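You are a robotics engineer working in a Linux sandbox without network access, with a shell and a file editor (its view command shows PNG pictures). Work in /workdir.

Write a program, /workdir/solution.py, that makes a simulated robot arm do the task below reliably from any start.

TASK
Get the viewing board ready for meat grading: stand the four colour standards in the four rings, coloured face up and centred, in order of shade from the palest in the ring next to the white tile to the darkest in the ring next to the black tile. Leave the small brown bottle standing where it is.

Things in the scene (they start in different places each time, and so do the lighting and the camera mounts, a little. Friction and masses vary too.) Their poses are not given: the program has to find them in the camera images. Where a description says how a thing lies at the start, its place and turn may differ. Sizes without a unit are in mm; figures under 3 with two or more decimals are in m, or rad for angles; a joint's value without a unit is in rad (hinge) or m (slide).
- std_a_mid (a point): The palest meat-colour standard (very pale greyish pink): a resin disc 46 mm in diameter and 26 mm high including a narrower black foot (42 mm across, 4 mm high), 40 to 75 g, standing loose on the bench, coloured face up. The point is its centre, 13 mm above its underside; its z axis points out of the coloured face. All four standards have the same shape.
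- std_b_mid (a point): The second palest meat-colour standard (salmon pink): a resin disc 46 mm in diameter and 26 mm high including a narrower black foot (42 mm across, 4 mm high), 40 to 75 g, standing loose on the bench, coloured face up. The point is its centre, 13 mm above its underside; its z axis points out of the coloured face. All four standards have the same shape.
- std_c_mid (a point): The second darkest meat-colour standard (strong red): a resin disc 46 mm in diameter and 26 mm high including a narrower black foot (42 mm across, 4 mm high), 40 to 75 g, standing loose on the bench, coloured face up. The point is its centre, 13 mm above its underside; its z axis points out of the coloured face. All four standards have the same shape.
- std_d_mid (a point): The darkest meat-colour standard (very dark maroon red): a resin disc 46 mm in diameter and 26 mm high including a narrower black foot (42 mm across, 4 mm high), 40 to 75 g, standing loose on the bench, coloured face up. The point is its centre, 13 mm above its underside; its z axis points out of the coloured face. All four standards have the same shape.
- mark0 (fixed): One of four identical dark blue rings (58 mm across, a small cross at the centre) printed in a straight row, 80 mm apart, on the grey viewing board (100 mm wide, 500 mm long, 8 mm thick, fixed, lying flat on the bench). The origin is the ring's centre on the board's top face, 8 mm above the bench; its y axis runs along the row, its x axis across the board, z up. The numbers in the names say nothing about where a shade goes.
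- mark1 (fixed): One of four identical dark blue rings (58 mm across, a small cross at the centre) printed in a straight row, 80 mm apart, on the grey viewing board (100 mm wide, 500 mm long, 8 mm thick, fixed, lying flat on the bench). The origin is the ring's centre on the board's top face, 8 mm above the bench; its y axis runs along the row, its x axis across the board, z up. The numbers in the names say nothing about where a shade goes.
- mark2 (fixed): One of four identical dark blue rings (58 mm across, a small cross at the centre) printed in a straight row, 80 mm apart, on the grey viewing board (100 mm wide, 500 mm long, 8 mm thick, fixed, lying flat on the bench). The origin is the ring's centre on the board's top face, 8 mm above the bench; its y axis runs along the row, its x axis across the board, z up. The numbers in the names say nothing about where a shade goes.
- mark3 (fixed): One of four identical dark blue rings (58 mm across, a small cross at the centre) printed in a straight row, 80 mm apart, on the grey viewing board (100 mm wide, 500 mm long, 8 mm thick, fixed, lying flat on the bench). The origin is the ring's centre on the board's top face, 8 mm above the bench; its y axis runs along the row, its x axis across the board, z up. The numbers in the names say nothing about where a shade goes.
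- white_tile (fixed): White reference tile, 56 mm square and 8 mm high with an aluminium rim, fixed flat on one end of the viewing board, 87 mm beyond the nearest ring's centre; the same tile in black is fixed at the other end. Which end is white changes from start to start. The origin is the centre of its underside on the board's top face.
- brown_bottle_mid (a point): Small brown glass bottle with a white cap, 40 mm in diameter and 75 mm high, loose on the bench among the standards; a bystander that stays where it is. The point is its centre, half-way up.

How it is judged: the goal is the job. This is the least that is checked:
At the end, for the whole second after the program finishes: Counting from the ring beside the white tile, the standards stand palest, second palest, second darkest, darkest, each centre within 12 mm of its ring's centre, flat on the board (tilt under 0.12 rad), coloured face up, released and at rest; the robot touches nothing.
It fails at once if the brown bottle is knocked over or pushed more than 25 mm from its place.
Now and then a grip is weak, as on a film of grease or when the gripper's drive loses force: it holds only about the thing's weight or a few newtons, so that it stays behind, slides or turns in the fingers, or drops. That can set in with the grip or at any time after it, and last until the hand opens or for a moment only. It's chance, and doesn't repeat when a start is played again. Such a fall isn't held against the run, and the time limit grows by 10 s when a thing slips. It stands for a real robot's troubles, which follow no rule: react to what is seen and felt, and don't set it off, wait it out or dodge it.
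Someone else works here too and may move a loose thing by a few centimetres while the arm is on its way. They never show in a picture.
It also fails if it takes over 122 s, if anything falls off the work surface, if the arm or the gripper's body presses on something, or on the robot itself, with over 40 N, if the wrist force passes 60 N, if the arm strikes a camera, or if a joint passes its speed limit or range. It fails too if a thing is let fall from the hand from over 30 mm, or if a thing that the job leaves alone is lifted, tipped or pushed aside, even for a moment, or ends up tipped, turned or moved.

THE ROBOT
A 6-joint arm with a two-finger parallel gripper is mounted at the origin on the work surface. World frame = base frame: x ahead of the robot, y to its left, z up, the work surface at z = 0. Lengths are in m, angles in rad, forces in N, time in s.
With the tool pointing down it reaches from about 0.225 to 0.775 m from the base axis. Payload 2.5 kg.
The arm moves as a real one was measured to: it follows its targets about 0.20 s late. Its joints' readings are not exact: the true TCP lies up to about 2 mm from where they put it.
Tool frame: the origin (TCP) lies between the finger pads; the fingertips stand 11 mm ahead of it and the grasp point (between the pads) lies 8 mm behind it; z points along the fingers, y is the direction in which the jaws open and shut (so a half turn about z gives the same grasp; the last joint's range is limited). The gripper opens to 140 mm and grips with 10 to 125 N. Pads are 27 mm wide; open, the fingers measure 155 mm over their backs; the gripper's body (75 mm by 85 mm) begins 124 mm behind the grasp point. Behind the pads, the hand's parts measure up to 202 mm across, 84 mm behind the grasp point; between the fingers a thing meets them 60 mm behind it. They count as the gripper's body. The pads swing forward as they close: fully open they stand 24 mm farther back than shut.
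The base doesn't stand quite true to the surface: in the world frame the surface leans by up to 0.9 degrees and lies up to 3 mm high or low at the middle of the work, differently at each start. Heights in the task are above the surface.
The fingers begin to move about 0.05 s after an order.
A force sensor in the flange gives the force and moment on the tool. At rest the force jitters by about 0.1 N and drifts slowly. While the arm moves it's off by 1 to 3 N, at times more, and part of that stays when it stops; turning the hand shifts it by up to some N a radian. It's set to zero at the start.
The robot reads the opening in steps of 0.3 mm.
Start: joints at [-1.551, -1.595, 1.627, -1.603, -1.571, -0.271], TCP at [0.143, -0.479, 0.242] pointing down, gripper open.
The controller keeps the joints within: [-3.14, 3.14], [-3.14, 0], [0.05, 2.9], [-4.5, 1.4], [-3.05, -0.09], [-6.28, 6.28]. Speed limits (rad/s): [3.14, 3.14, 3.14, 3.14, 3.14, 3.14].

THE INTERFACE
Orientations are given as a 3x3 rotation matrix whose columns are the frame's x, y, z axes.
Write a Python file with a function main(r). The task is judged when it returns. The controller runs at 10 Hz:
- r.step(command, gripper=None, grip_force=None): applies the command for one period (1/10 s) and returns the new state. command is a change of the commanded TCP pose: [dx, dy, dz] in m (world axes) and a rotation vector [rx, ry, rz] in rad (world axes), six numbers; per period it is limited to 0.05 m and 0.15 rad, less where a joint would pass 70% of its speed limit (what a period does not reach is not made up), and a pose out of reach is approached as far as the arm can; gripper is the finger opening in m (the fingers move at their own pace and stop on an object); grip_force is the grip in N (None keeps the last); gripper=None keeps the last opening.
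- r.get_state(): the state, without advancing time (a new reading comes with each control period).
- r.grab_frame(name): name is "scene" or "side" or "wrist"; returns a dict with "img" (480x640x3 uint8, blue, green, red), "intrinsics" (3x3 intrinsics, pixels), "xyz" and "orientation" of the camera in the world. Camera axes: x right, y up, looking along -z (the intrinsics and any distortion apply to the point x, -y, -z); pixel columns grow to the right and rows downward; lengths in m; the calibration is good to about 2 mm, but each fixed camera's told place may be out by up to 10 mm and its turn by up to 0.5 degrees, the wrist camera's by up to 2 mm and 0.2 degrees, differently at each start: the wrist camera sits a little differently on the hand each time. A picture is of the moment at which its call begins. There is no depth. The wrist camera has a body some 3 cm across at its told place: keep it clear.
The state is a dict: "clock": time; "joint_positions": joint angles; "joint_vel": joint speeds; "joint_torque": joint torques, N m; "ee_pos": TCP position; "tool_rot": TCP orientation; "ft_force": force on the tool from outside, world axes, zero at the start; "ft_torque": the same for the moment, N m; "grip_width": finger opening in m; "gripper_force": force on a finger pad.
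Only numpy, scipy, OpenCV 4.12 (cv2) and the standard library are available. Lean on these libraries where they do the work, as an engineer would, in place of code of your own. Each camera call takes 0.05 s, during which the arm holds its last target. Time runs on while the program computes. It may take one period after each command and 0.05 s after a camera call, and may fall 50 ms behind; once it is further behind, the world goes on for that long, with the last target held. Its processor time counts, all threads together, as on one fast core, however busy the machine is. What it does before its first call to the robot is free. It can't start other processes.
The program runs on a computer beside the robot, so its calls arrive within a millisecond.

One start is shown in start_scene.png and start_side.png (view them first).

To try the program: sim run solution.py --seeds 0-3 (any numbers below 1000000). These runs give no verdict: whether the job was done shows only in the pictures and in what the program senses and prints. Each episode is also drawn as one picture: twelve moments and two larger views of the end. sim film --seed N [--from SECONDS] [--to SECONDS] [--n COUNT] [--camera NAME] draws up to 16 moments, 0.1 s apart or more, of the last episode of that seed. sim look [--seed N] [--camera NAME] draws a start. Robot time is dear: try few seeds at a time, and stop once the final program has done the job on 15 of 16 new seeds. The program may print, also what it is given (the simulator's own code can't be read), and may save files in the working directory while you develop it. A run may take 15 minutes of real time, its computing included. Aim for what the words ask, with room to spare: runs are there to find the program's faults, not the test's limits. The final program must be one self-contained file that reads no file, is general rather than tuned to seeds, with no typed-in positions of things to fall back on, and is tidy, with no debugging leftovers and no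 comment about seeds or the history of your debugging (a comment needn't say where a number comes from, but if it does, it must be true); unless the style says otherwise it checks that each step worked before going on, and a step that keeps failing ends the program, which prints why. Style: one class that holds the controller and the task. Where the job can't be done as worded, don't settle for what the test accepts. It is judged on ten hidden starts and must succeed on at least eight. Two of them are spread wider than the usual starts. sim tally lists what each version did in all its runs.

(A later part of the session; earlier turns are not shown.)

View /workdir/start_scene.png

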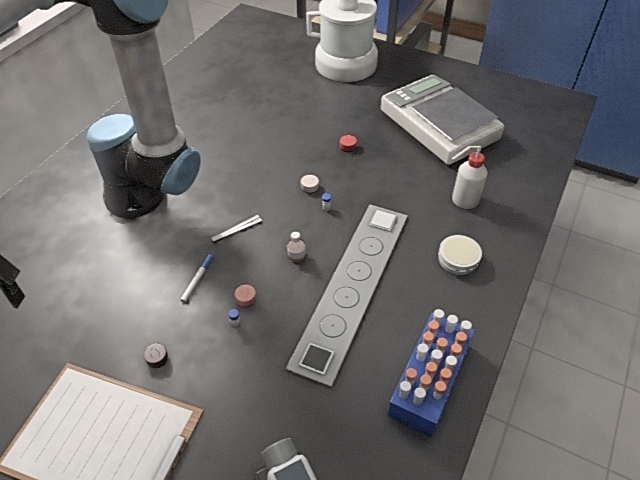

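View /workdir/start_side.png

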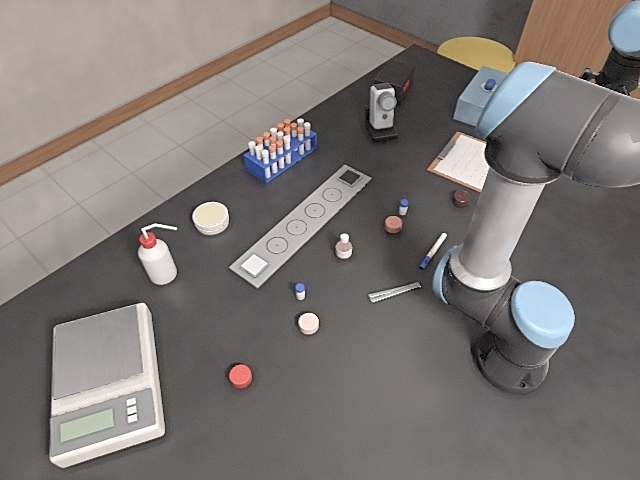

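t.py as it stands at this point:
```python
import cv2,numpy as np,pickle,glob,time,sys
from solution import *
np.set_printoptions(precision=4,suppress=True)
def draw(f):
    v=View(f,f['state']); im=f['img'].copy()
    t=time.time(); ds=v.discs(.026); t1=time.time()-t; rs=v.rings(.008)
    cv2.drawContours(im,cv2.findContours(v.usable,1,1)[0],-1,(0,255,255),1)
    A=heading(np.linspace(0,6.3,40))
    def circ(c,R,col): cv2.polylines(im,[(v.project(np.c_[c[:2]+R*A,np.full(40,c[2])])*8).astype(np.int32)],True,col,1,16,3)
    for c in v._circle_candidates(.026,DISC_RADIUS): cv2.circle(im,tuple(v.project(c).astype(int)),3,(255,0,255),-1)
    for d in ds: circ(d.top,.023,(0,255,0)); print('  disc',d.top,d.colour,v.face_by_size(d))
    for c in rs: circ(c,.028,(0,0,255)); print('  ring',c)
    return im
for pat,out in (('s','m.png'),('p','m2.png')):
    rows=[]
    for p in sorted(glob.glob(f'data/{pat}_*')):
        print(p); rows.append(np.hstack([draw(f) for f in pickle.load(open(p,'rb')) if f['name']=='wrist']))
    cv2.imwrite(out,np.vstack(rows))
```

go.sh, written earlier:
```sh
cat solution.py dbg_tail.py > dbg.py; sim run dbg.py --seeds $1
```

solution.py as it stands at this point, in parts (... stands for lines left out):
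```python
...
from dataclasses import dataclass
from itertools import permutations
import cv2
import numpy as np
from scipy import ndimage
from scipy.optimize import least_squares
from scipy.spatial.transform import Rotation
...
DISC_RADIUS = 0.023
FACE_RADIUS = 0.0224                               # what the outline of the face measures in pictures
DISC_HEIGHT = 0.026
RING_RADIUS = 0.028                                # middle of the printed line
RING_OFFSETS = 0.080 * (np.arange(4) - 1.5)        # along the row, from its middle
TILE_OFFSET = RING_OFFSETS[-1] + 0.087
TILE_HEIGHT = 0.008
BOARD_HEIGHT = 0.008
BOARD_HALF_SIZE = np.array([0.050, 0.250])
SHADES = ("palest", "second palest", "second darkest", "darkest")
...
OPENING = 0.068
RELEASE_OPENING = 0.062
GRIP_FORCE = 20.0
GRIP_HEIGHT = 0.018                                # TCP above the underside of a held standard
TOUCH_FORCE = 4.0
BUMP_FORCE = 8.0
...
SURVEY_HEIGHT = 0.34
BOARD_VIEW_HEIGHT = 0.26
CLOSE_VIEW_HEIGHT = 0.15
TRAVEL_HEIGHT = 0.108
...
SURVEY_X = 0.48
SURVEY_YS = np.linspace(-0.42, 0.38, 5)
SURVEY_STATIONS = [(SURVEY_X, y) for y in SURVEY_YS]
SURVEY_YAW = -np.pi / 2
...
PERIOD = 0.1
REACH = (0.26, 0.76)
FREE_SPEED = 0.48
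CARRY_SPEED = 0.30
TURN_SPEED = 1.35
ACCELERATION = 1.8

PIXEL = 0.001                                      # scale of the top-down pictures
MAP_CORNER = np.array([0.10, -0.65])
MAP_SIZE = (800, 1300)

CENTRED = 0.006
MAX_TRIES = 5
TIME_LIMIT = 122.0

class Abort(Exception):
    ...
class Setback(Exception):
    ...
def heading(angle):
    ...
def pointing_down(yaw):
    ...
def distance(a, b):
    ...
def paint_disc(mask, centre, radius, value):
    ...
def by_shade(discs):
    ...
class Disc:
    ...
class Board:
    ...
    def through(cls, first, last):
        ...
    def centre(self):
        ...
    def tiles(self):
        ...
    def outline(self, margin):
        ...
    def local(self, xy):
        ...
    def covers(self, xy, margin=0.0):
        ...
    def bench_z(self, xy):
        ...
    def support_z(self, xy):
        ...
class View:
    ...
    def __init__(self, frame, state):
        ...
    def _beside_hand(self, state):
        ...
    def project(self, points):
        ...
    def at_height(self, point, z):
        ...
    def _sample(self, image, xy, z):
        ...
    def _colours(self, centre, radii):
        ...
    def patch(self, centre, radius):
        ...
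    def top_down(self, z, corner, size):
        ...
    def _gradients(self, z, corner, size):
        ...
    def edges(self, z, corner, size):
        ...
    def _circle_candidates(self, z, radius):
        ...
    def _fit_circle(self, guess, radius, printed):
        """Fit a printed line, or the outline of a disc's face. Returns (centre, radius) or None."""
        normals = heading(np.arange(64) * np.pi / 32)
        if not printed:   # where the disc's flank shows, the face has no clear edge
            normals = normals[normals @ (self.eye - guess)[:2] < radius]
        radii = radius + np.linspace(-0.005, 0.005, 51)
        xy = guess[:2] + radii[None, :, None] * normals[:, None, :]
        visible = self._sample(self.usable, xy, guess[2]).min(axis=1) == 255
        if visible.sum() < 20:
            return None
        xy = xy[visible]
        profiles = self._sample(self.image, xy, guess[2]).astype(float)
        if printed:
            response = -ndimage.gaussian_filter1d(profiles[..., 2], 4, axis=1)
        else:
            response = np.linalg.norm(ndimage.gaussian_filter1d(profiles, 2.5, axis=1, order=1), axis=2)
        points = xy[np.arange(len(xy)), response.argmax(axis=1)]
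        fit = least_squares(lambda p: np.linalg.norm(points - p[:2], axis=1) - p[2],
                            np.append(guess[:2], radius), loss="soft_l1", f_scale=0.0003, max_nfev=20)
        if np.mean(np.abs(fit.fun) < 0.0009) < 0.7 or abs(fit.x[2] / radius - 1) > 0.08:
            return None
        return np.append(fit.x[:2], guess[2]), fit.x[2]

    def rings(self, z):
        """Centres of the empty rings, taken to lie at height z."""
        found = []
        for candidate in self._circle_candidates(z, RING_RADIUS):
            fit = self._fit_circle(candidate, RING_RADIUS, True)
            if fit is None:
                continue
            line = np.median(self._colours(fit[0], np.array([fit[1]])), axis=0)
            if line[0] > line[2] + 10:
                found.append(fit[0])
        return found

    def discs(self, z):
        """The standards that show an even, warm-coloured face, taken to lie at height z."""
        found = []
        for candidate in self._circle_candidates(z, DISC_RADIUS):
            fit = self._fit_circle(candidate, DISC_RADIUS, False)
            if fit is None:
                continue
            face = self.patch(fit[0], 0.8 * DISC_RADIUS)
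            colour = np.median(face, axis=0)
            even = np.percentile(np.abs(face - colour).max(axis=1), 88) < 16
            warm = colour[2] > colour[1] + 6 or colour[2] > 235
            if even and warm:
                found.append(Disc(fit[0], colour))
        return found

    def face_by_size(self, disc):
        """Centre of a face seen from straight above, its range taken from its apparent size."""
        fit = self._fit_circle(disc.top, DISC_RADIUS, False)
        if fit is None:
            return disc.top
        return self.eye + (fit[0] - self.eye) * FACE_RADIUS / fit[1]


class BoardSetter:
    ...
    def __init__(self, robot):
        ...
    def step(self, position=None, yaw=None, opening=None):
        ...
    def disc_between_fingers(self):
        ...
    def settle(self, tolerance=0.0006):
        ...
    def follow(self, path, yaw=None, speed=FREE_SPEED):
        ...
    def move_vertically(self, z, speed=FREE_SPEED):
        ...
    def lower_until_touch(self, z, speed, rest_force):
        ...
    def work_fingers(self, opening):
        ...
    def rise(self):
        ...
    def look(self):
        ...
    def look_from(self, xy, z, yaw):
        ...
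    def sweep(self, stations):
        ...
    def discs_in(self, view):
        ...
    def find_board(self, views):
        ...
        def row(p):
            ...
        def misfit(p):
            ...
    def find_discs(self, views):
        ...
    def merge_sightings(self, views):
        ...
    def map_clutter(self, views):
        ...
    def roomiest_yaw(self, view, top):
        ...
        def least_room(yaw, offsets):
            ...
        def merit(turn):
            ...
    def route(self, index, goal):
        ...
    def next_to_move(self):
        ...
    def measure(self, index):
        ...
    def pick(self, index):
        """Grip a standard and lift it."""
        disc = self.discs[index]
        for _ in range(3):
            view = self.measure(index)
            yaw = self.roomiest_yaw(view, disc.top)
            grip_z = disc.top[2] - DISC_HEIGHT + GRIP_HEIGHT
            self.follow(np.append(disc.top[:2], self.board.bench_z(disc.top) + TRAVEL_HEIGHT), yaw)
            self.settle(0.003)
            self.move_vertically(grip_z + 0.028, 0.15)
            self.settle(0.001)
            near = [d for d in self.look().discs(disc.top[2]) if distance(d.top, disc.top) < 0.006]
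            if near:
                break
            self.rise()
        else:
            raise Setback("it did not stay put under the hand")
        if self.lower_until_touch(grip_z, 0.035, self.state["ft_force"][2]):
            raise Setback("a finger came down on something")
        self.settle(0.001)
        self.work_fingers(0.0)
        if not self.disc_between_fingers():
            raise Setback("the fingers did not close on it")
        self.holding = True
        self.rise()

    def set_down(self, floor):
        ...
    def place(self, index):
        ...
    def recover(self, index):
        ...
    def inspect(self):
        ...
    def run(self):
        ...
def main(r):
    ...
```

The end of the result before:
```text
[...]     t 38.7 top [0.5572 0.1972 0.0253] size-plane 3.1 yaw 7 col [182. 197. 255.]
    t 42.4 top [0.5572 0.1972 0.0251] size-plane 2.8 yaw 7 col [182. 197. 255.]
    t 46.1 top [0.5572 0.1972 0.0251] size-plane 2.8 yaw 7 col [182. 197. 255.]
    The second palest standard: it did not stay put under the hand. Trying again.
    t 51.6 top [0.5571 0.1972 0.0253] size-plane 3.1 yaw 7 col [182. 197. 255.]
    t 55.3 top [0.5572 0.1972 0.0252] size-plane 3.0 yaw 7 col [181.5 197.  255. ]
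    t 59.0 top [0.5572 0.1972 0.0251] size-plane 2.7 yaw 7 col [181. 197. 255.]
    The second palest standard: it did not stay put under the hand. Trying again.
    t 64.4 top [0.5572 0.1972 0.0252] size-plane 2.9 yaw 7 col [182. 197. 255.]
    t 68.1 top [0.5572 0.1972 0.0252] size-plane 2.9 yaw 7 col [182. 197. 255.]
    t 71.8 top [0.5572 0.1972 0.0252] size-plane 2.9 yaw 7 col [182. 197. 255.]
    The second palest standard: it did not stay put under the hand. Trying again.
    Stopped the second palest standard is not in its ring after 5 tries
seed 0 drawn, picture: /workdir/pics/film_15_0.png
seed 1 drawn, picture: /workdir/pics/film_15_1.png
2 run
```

```bash
cd /workdir; cat > t.py <<'E'
import cv2,numpy as np,pickle,glob,time,sys
from solution import *
np.set_printoptions(precision=4,suppress=True)
def draw(f,verbose=True):
    v=View(f,f['state']); im=f['img'].copy()
    ds=v.discs(.028); rs=v.rings(.008)
    cv2.drawContours(im,cv2.findContours(v.usable,1,1)[0],-1,(0,255,255),1)
    A=heading(np.linspace(0,6.3,40))
    def circ(c,R,col): cv2.polylines(im,[(v.project(np.c_[c[:2]+R*A,np.full(40,c[2])])*8).astype(np.int32)],True,col,1,16,3)
    for c in v._circle_candidates(.026,DISC_RADIUS): cv2.circle(im,tuple(v.project(c).astype(int)),3,(255,0,255),-1)
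    for d in ds: circ(d.top,.023,(0,255,0))
    for c in rs: circ(c,.028,(0,0,255))
    if 'pick' in f:
        top,y=f['pick']
        for sd in(-1,1):
            q=np.array([(-.0135,.034),(.0135,.034),(.0135,.0415),(-.0135,.0415)])*[1,sd]@heading(y+np.array([0,np.pi/2]))+top[:2]
            cv2.polylines(im,[v.project(np.c_[q,np.full(4,top[2]-.026)]).astype(np.int32)],True,(255,255,0),2)
    cv2.putText(im,f"{f['state']['clock']:.1f}",(5,470),0,.8,(0,255,255),2)
    return im
def sheet(fr,n=4):
    I=[draw(f) for f in fr]; I+=[I[0]*0]*(-len(I)%n)
    cv2.imwrite('m.png',np.vstack([np.hstack(I[i:i+n]) for i in range(0,len(I),n)]))
def load(k): return pickle.load(open(f'data/r_{k}.pk','rb'))
E
python3 -c "
from t import *
a=load(886334)[1];b=load(903398)[1]
sheet(a+b[5:8])
for f in a:
  v=View(f,f['state'])
  for c in v._circle_candidates(.008,.028):
    fit=v._fit_circle(c,.028,True)
    if fit: print(fit,np.median(v._colours(fit[0],np.array([fit[1]])),axis=0))
"
```

View /workdir/m.png

```text
(array([ 0.5563, -0.3775,  0.008 ]), np.float64(0.02750317157477649)) [71.5 73.5 79.5]
(array([ 0.6329, -0.1399,  0.008 ]), np.float64(0.02819665873530078)) [113.  108.  105.5]
(array([ 0.6453, -0.0595,  0.008 ]), np.float64(0.028181755825161966)) [110. 105. 103.]
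(array([ 0.6303, -0.1412,  0.008 ]), np.float64(0.0278228496951325)) [132. 125. 122.]
(array([ 0.6426, -0.0614,  0.008 ]), np.float64(0.028142635155954818)) [123.5 114.5 111.5]
(array([0.6686, 0.0985, 0.008 ]), np.float64(0.02850044711482991)) [132. 126. 123.]
(array([ 0.6404, -0.063 ,  0.008 ]), np.float64(0.02777776163113659)) [141.5 132.  128. ]
(array([ 0.4529, -0.0058,  0.008 ]), np.float64(0.026377110707934356)) [80.  82.5 86.5]
(array([0.6529, 0.0163, 0.008 ]), np.float64(0.027874237282566716)) [141.  133.  129.5]
(array([0.6655, 0.096 , 0.008 ]), np.float64(0.027913563890032432)) [133.  124.  120.5]
(array([0.6634, 0.0939, 0.008 ]), np.float64(0.0278160456125849)) [147. 136. 132.]
(array([0.4578, 0.1769, 0.008 ]), np.float64(0.02736869716563205)) [89.5 90.5 97. ]
(array([0.3947, 0.363 , 0.008 ]), np.float64(0.026364461328928366)) [72.  73.5 78. ]
```

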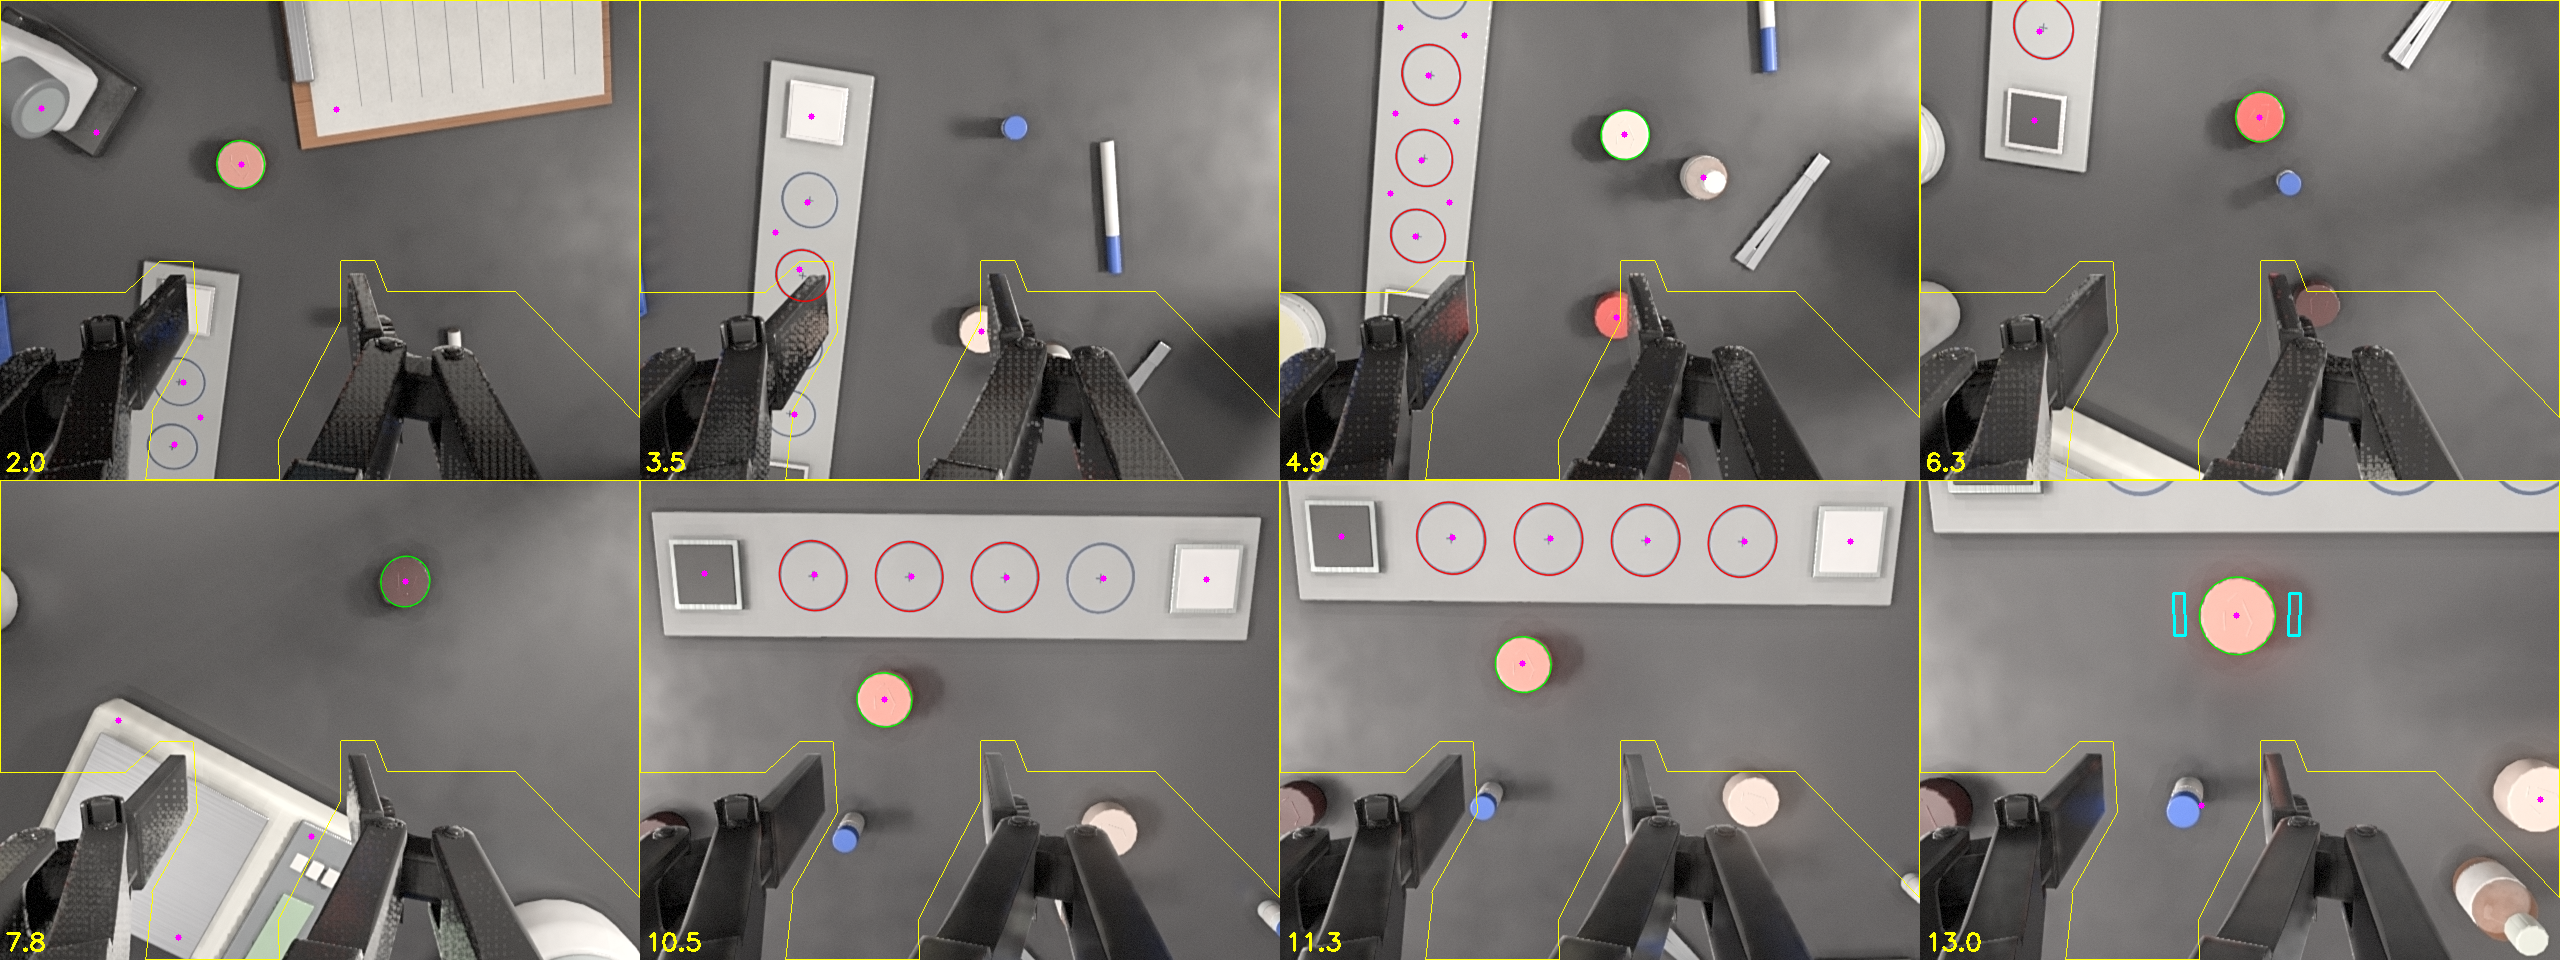

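```bash
cd /workdir; python3 -c "
from t import *
b=load(903398)[1]
f=b[8];v=View(f,f['state'])
for c in v._circle_candidates(.025,.023):
    fit=v._fit_circle(c,.023,False);print(c,fit)
print(b[7]['pick'],f['state']['ee_pos'])
cv2.imwrite('m.png',cv2.resize(draw(f),None,fx=2,fy=2))
"
```

View /workdir/m.png

```text
[0.6762 0.0474 0.025 ] None
[0.6672 0.1164 0.025 ] None
[0.6582 0.1894 0.025 ] None
[0.5592 0.1974 0.025 ] (array([0.5582, 0.1972, 0.025 ]), np.float64(0.022300863925556337))
[0.6482 0.2634 0.025 ] (array([0.6494, 0.2628, 0.025 ]), np.float64(0.02459731134359618))
(array([0.5573, 0.1972, 0.025 ]), np.float64(0.12708216111109302)) [0.5572 0.1972 0.0459]
```

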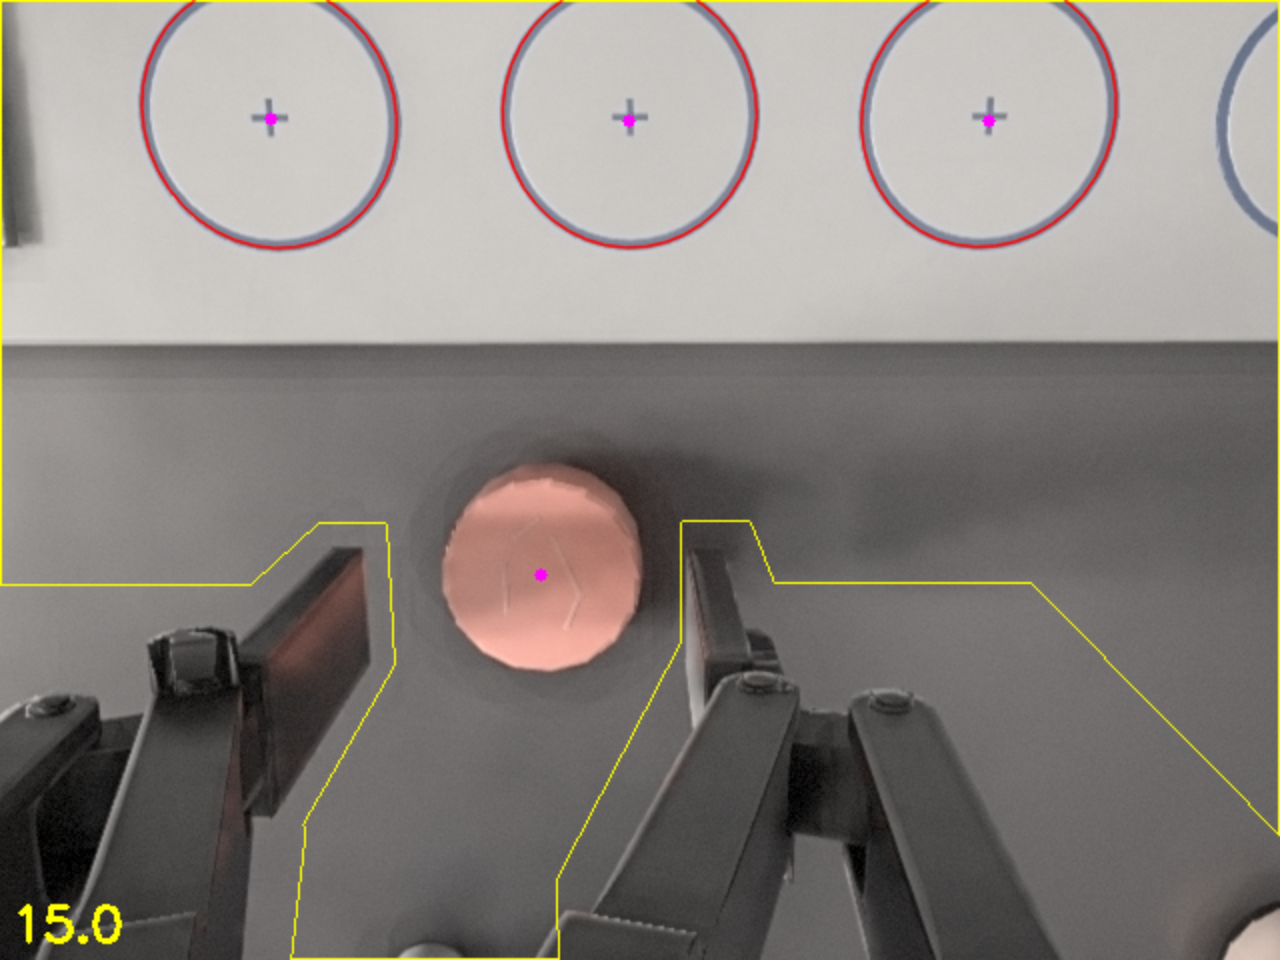

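```bash
cd /workdir; python3 - <<'E'
s=open('solution.py').read()
s=s.replace('''            line = np.median(self._colours(fit[0], np.array([fit[1]])), axis=0)
            if line[0] > line[2] + 10:
                found.append(fit[0])
''','''            inside, line, outside = (np.median(self._colours(fit[0], np.array([fit[1] + d]))[:, 2])
                                     for d in (-0.010, 0.0, 0.007))
            if line < 0.85 * min(inside, outside) and abs(inside / outside - 1) < 0.2:
                found.append(fit[0])
''')
s=s.replace('''    def face_by_size(''','''    def shows_face_at(self, top):
        """Whether the outline of a face is still at the given place, whatever shadows fall on it."""
        fit = self._fit_circle(top, DISC_RADIUS, False)
        return fit is not None and distance(fit[0], top) < 0.005

    def face_by_size(''')
s=s.replace('''            near = [d for d in self.look().discs(disc.top[2]) if distance(d.top, disc.top) < 0.006]
            if near:
''','''            if self.look().shows_face_at(disc.top):
''')
open('solution.py','w').write(s)
E
cat > st.py <<'E'
from t import *
import os
rows=[];ims=[]
for p in sorted(glob.glob('data/*.pk')):
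    d=pickle.load(open(p,'rb')); fr=d[1] if '/r_' in p else d
    for f in fr:
        if f['name']!='wrist' or f['state']['ee_pos'][2]<.12: continue
        v=View(f,f['state'])
        for c in v._circle_candidates(.028,.023):
            fit=v._fit_circle(c,.023,False)
            if fit is None: continue
            face=v.patch(fit[0],.8*.023); col=np.median(face,axis=0)
            e=np.percentile(np.abs(face-col).max(axis=1),88)
            im=cv2.resize(v.top_down(.028,fit[0][:2]-.035,(70,70))[0],(105,105))
            cv2.putText(im,f"{e:.0f} {fit[1]*1e3:.1f} {col[2]-col[1]:.0f}",(1,12),0,.42,(0,255,255),1)
            ims.append((e if col[2]-col[1]>6 else e+1000,im))
ims.sort(key=lambda a:-a[0]); I=[a[1] for a in ims[:180]]; I+=[I[0]*0]*(-len(I)%18)
cv2.imwrite('m.png',np.vstack([np.hstack(I[i:i+18]) for i in range(0,len(I),18)]))
E
python3 st.py; sh go.sh 0-1
```

View /workdir/m.png

```text
seed 0: stopped at 122.01 s: out of time (122.01 s, 3.33 s of it while the program computed)
  peaks (forces smoothed over 0.04 s; joint_speed as a share of its limit): {'wrist_N': 16.81, 'joint_speed': 0.64}
  printed:
    key 886334
    t 10.1 rings [ 0.6264 -0.1432  0.0084  0.6628  0.094   0.0115] colours [[227, 241, 255], [147, 161, 224], [125, 132, 254], [93, 95, 121]]
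    t 12.0 top [ 0.4525 -0.0089  0.0295] size-plane 3.5 yaw -29 col [229. 243. 255.]
         touch True dz 2.4
    t 23.1 top [ 0.5528 -0.3806  0.0245] size-plane 2.6 yaw 41 col [146. 161. 225.]
         touch True dz -0.4
    t 35.5 top [0.4578 0.1746 0.0306] size-plane 1.0 yaw -34 col [133. 140. 255.]
         touch True dz 1.3
    t 47.1 top [0.3974 0.3609 0.033 ] size-plane 1.4 yaw -9 col [105. 107. 141.]
         touch True dz 1.6
    t 72.3 rings [ 0.6264 -0.1432  0.0084  0.6628  0.094   0.0115] colours [[186, 199, 217], [172, 188, 255], [115, 122, 241], [100, 103, 134]]
    The second darkest standard: it is not where it was. Trying again.
    t 90.3 rings [ 0.6264 -0.1432  0.0084  0.6628  0.094   0.0115] colours [[186, 199, 218], [172, 188, 255], [115, 122, 241], [100, 103, 134]]
    The second darkest standard: it is not where it was. Trying again.
    t 108.3 rings [ 0.6264 -0.1432  0.0084  0.6628  0.094   0.0115] colours [[186, 199, 218], [172, 188, 255], [115, 122, 241], [100, 103, 134]]
    The second darkest standard: it is not where it was. Trying again.
seed 1: stopped at 122.01 s: out of time (122.01 s, 2.85 s of it while the program computed)
  peaks (forces smoothed over 0.04 s; joint_speed as a share of its limit): {'wrist_N': 15.09, 'joint_speed': 0.54}
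  printed:
    key 903398
    t 10.5 rings [0.6801 0.0318 0.0052 0.6497 0.2699 0.0061] colours [[218, 230, 252], [175, 190, 255], [105, 109, 206], [110, 112, 141]]
    t 12.2 top [0.5572 0.1973 0.0252] size-plane 2.7 yaw 7 col [181. 197. 255.]
         touch True dz 0.9
    t 22.7 top [ 0.4662 -0.0164  0.0259] size-plane 5.4 yaw 7 col [233. 246. 255.]
         touch True dz 0.5
    t 34.0 top [ 0.4897 -0.2308  0.0223] size-plane -0.2 yaw 7 col [113. 117. 211.]
         touch True dz -3.6
    t 47.1 top [0.3994 0.3863 0.0226] size-plane -4.0 yaw 7 col [124. 127. 160.]
         touch True dz -4.0
    t 66.8 rings [0.6801 0.0318 0.0052 0.6497 0.2699 0.0061] colours [[224, 237, 255], [174, 189, 255], [118, 124, 248], [107, 109, 143]]
    t 77.7 rings [0.6801 0.0318 0.0052 0.6497 0.2699 0.0061] colours [[224, 237, 255], [174, 189, 255], [118, 124, 247], [107, 109, 143]]
    t 88.5 rings [0.6801 0.0318 0.0052 0.6497 0.2699 0.0061] colours [[224, 237, 255], [174, 189, 255], [118, 124, 247], [107, 109, 143]]
    t 99.3 rings [0.6801 0.0318 0.0052 0.6497 0.2699 0.0061] colours [[224, 237, 255], [174, 189, 255], [118, 124, 247], [107, 109, 143]]
    t 116.0 rings [0.6801 0.0318 0.0052 0.6497 0.2699 0.0061] colours [[214, 226, 248], [171, 186, 254], [118, 124, 247], [113, 115, 144]]
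seed 0 drawn, picture: /workdir/pics/film_17_0.png
seed 1 drawn, picture: /workdir/pics/film_17_1.png
2 run
```

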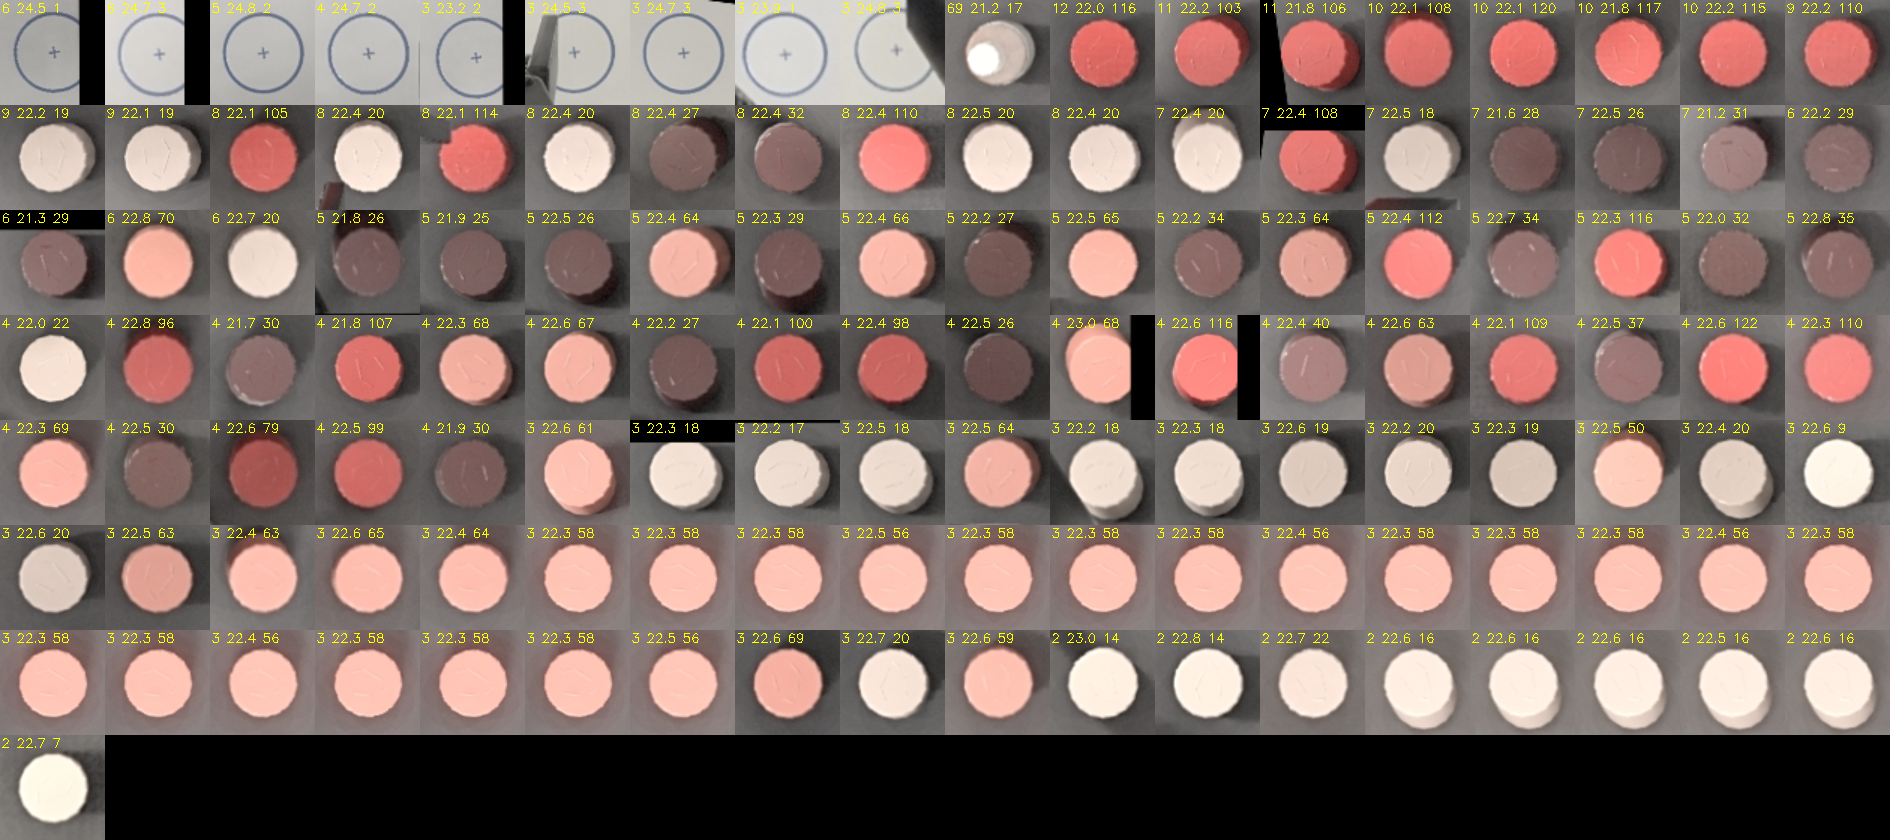

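```bash
cd /workdir; python3 -c "
from t import *
a=[f for f in load(886334)[1] if f['state']['clock']>57][:1]+[f for f in load(886334)[1] if f['state']['clock']>72.4][:2];b=[f for f in load(903398)[1] if f['state']['clock']>56][:4]
sheet(a+b[:1]+b[2:4],3)
cv2.imwrite('m2.png',cv2.resize(np.vstack([a[0]['img'][:200],b[0]['img'][:200]]),None,fx=3,fy=3))
for f in (a[0],b[0]):
  v=View(f,f['state'])
  for c in v._circle_candidates(.031,.023):
    fit=v._fit_circle(c,.023,False);print(c,fit)
"
```

View /workdir/m.png

View /workdir/m2.png

```text
[ 0.6132 -0.2219  0.031 ] None
[ 0.6252 -0.1429  0.031 ] (array([ 0.6253, -0.1428,  0.031 ]), np.float64(0.022858393331965023))
[ 0.6632 -0.1039  0.031 ] None
[ 0.6372 -0.0639  0.031 ] None
[ 0.6752 -0.0289  0.031 ] None
[0.6502 0.0161 0.031 ] None
[0.6652 0.0951 0.031 ] None
[0.6752 0.1741 0.031 ] None
[ 0.6892 -0.0462  0.031 ] None
[0.6782 0.0348 0.031 ] (array([0.6784, 0.0348, 0.031 ]), np.float64(0.023276069284211363))
[0.6682 0.1138 0.031 ] None
[0.6592 0.1928 0.031 ] None
[0.6262 0.2198 0.031 ] None
[0.6492 0.2728 0.031 ] None
[0.6392 0.3478 0.031 ] None
```

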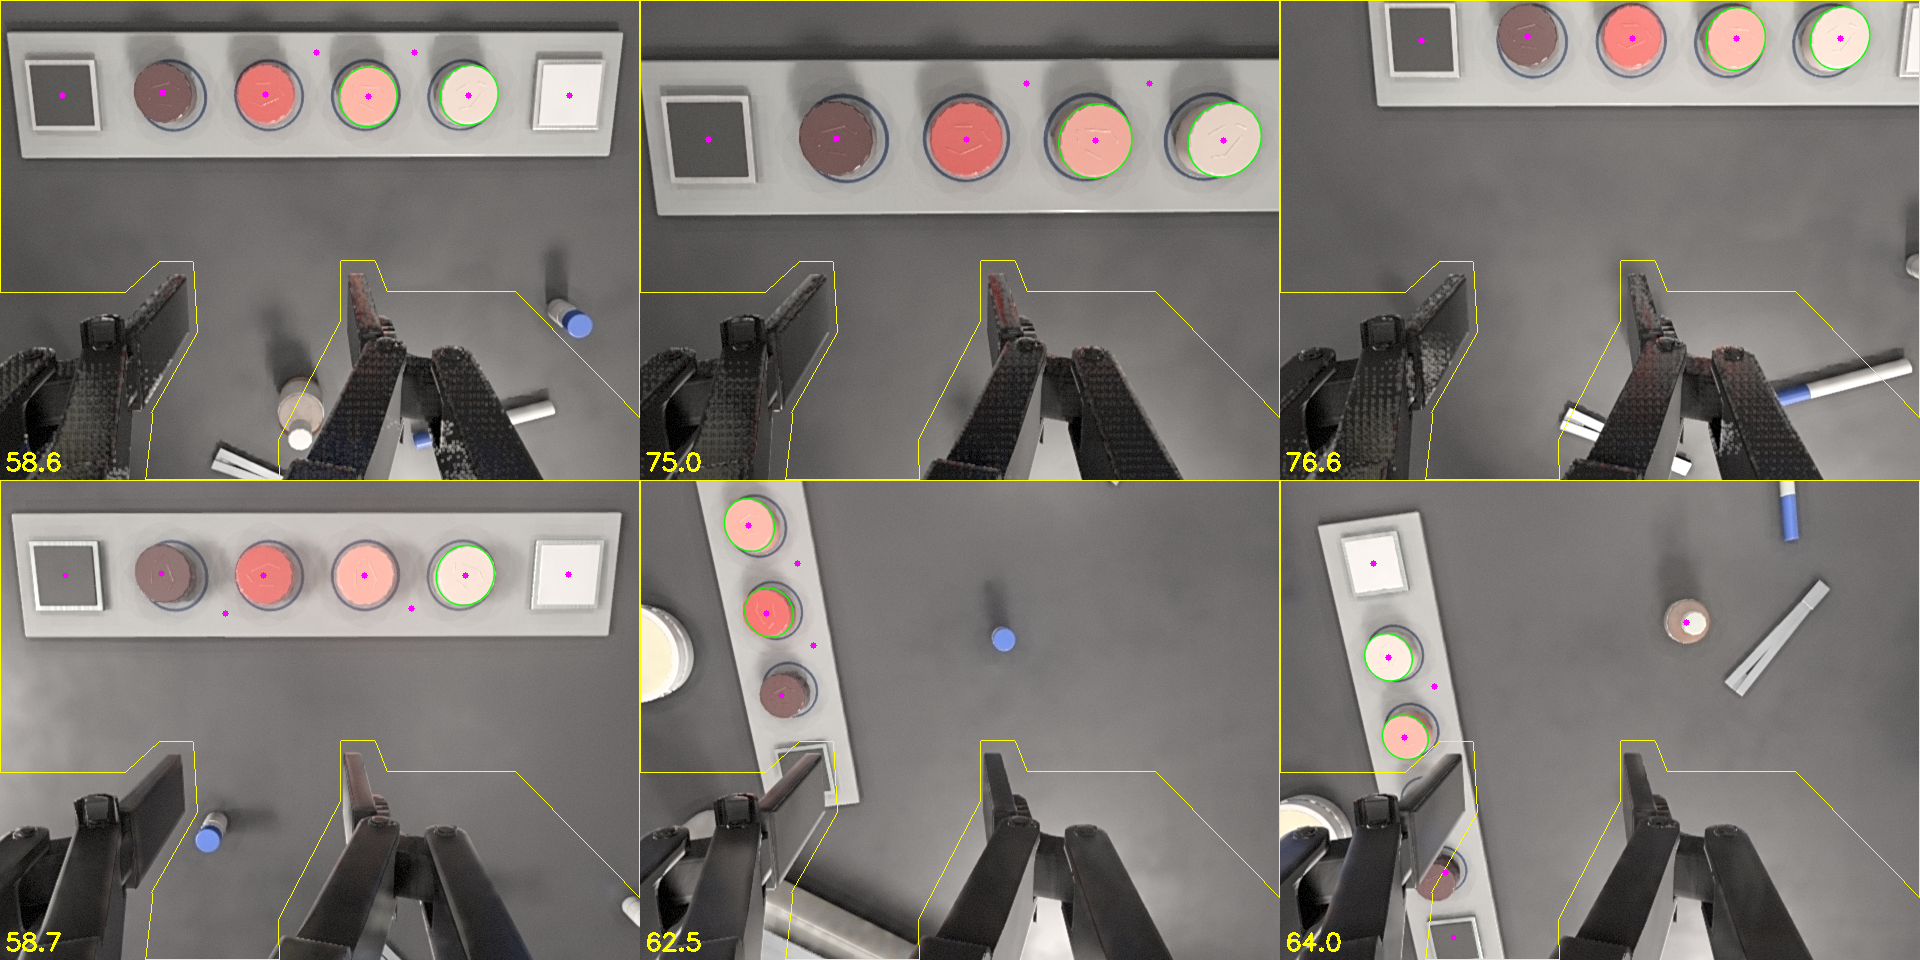

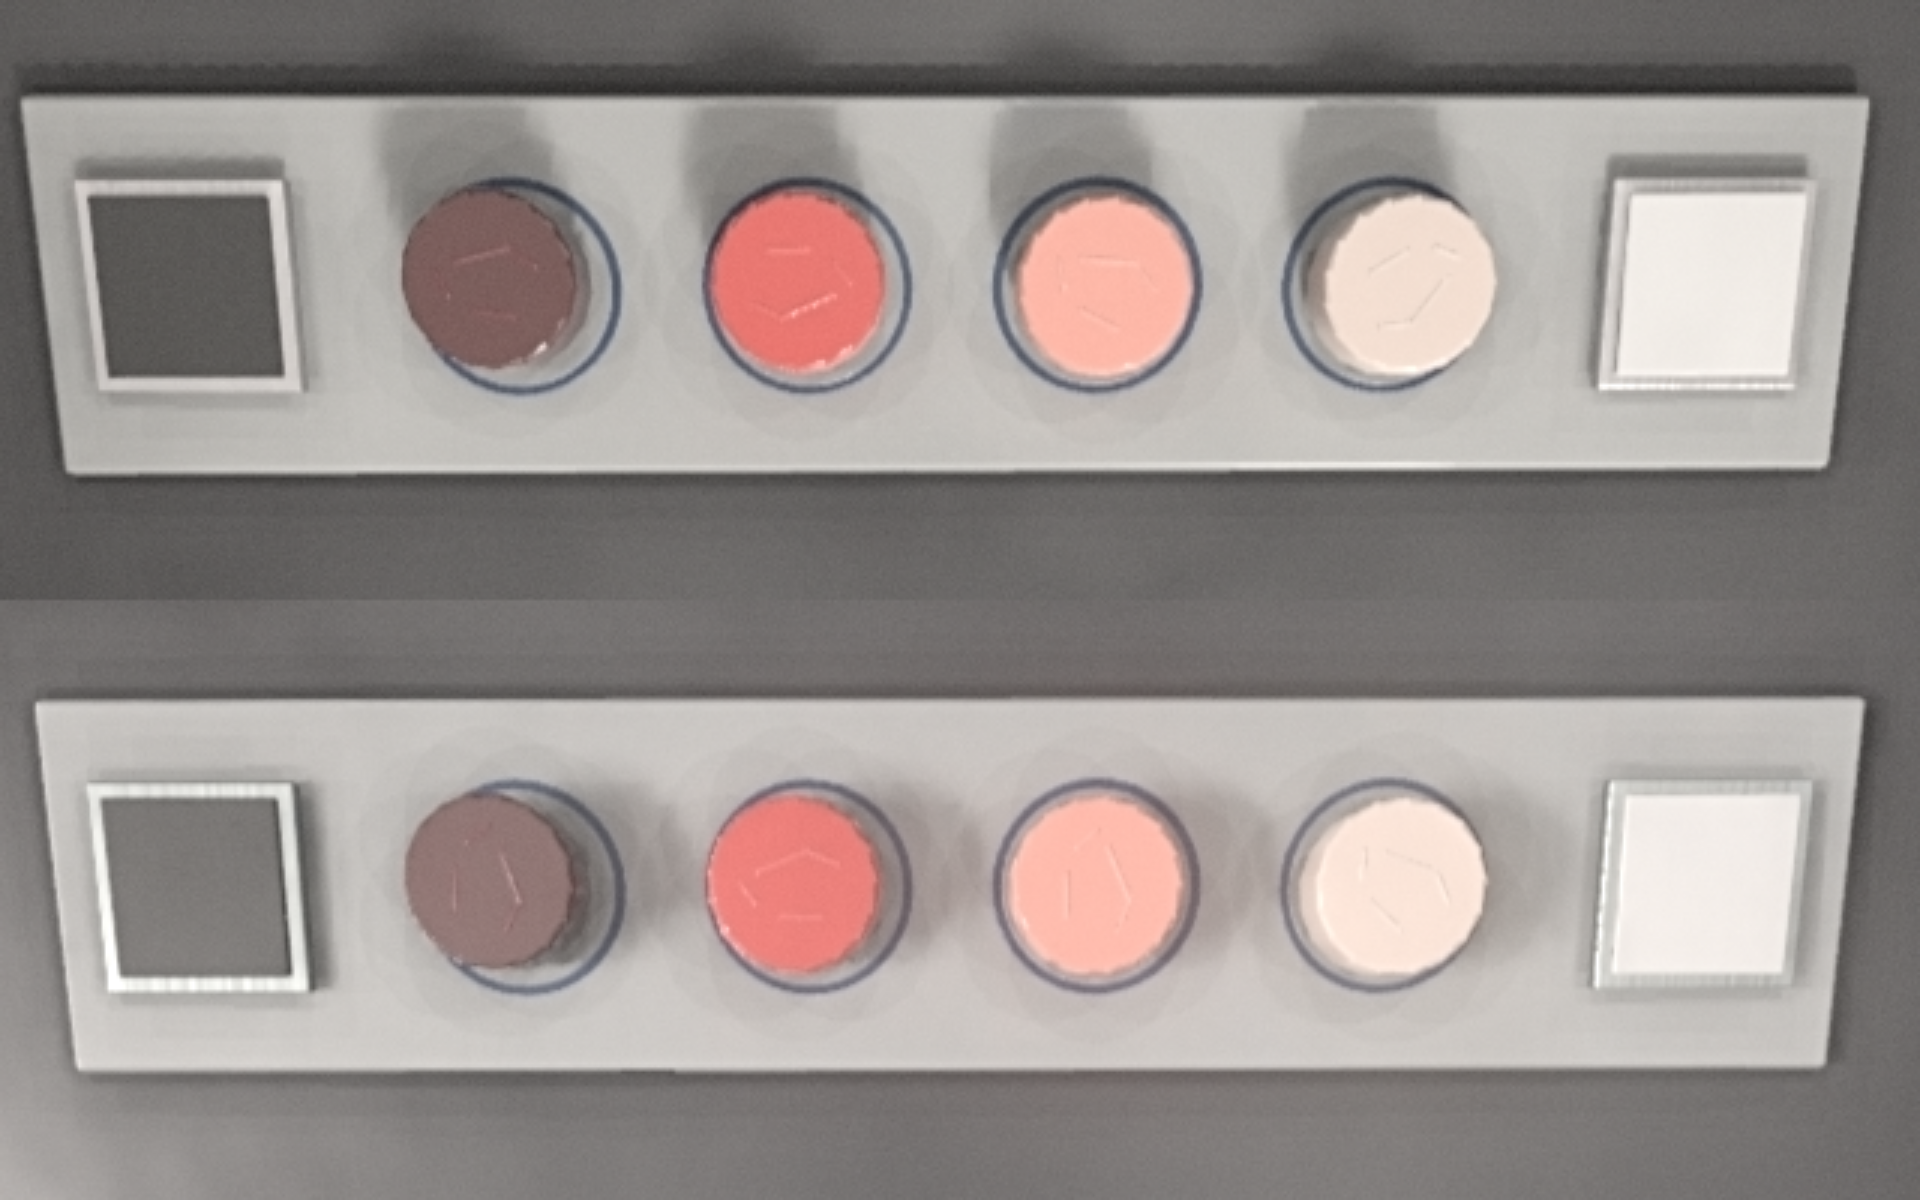

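```bash
cd /workdir; python3 - <<'E'
s=open('solution.py').read()
a=s.index("        if printed:\n            response");b=s.index("        fit = least_squares(lambda p")
s=s[:a]+'''        if printed:
            hits = ndimage.gaussian_filter1d(profiles[..., 2], 4, axis=1).argmin(axis=1)
        else:   # the first clear change of brightness or redness: a ring may lie just beyond it
            tones = np.dstack([profiles.mean(axis=2), REDNESS_WEIGHT * (profiles[..., 2] - profiles[..., 1])])
            change = np.linalg.norm(ndimage.gaussian_filter1d(tones, 2.5, axis=1, order=1), axis=2)
            peaks = change == ndimage.maximum_filter1d(change, 11, axis=1)
            hits = (peaks & (change >= 0.5 * change.max(axis=1, keepdims=True))).argmax(axis=1)
        points = xy[np.arange(len(xy)), hits]
'''+s[b:]
s=s.replace("np.mean(np.abs(fit.fun) < 0.0009) < 0.7","np.mean(np.abs(fit.fun) < 0.001) < 0.65")
s=s.replace("MAP_CORNER =","REDNESS_WEIGHT = 3.0\nMAP_CORNER =")
s=s.replace('''88) < 16
            warm = colour[2] > colour[1] + 6 or colour[2] > 235
            if even and warm:''','''88) < 30
            around = np.median(self._colours(fit[0], DISC_RADIUS + np.array([0.010, 0.014])), axis=0)
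            if even and colour[2] > colour[1] + 3 and np.abs(colour - around).max() > 15:''') if 0 else s.replace('''88) < 16
            warm = colour[2] > colour[1] + 6 or colour[2] > 235
            if even and warm:''','''88) < 30
            around = np.median(self._colours(fit[0], DISC_RADIUS + np.array([0.001, 0.010, 0.014])), axis=0)
            redder = (colour - around) @ [0, -1, 1] > 7
            if even and (redder or (colour[2] > 245 and around[2] < 225)):''')
open('solution.py','w').write(s)
E
cat > st.py <<'E'
from t import *
import solution
V=[]
for p in sorted(glob.glob('data/*.pk')):
    d=pickle.load(open(p,'rb')); fr=d[1] if '/r_' in p else d
    for f in fr:
        if f['name']!='wrist' or f['state']['ee_pos'][2]<.12: continue
        if '/r_' in p and f['state']['clock']>80: continue
        v=View(f,f['state']); V.append((v,v._circle_candidates(.03,.023)))
ims=[];n=0
for v,cs in V:
    ds=v.discs(.03)
    for c in cs:
        face=v.patch(c,.8*.023)
        if len(face)<150: continue
        col=np.median(face,axis=0); ok=any(distance(d.top,c)<.006 for d in ds); n+=ok
        e=np.percentile(np.abs(face-col).max(axis=1),88)
        like=col[2]-col[1]>10 and e<30
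        if ok==like: continue
        im,seen=v.top_down(.03,c[:2]-.035,(70,70)); im[~seen]//=2; im=cv2.resize(im,(105,105))
        cv2.putText(im,f"{ok} {v._fit_circle(c,.023,False) is not None}",(1,12),0,.42,(0,255,255),1); ims.append(im)
print(n,len(ims))
I=ims[:180]; I+=[I[0]*0]*(-len(I)%14)
cv2.imwrite('m.png',np.vstack([np.hstack(I[i:i+14]) for i in range(0,len(I),14)]))
for w in (0.5,1.5,3,5):
  solution.REDNESS_WEIGHT=w; o=[]
  for p in sorted(glob.glob('data/r_*.pk')):
    for f in pickle.load(open(p,'rb'))[1]:
        if 'pick' in f:
            v=View(f,f['state']);o.append(v.face_by_size(Disc(f['pick'][0],0))[2]-f['pick'][0][2])
  print(w,np.array(o)*1e3)
E
python3 st.py
```

View /workdir/m.png

```text
143 32
0.5 [ 1.8269  1.3437  0.5892 -2.9856  0.9671  2.769  -0.1693 -2.9349]
1.5 [ 1.883   1.3437  0.3486 -1.454   1.0249  2.769   1.7713 -2.7433]
3 [ 1.8454  1.4848  0.1398  0.1875  1.6047  2.6542  3.9138 -0.1584]
5 [ 1.7342  1.7607  0.1199 -0.4969  2.0646  2.3269  4.3514  0.7608]
```

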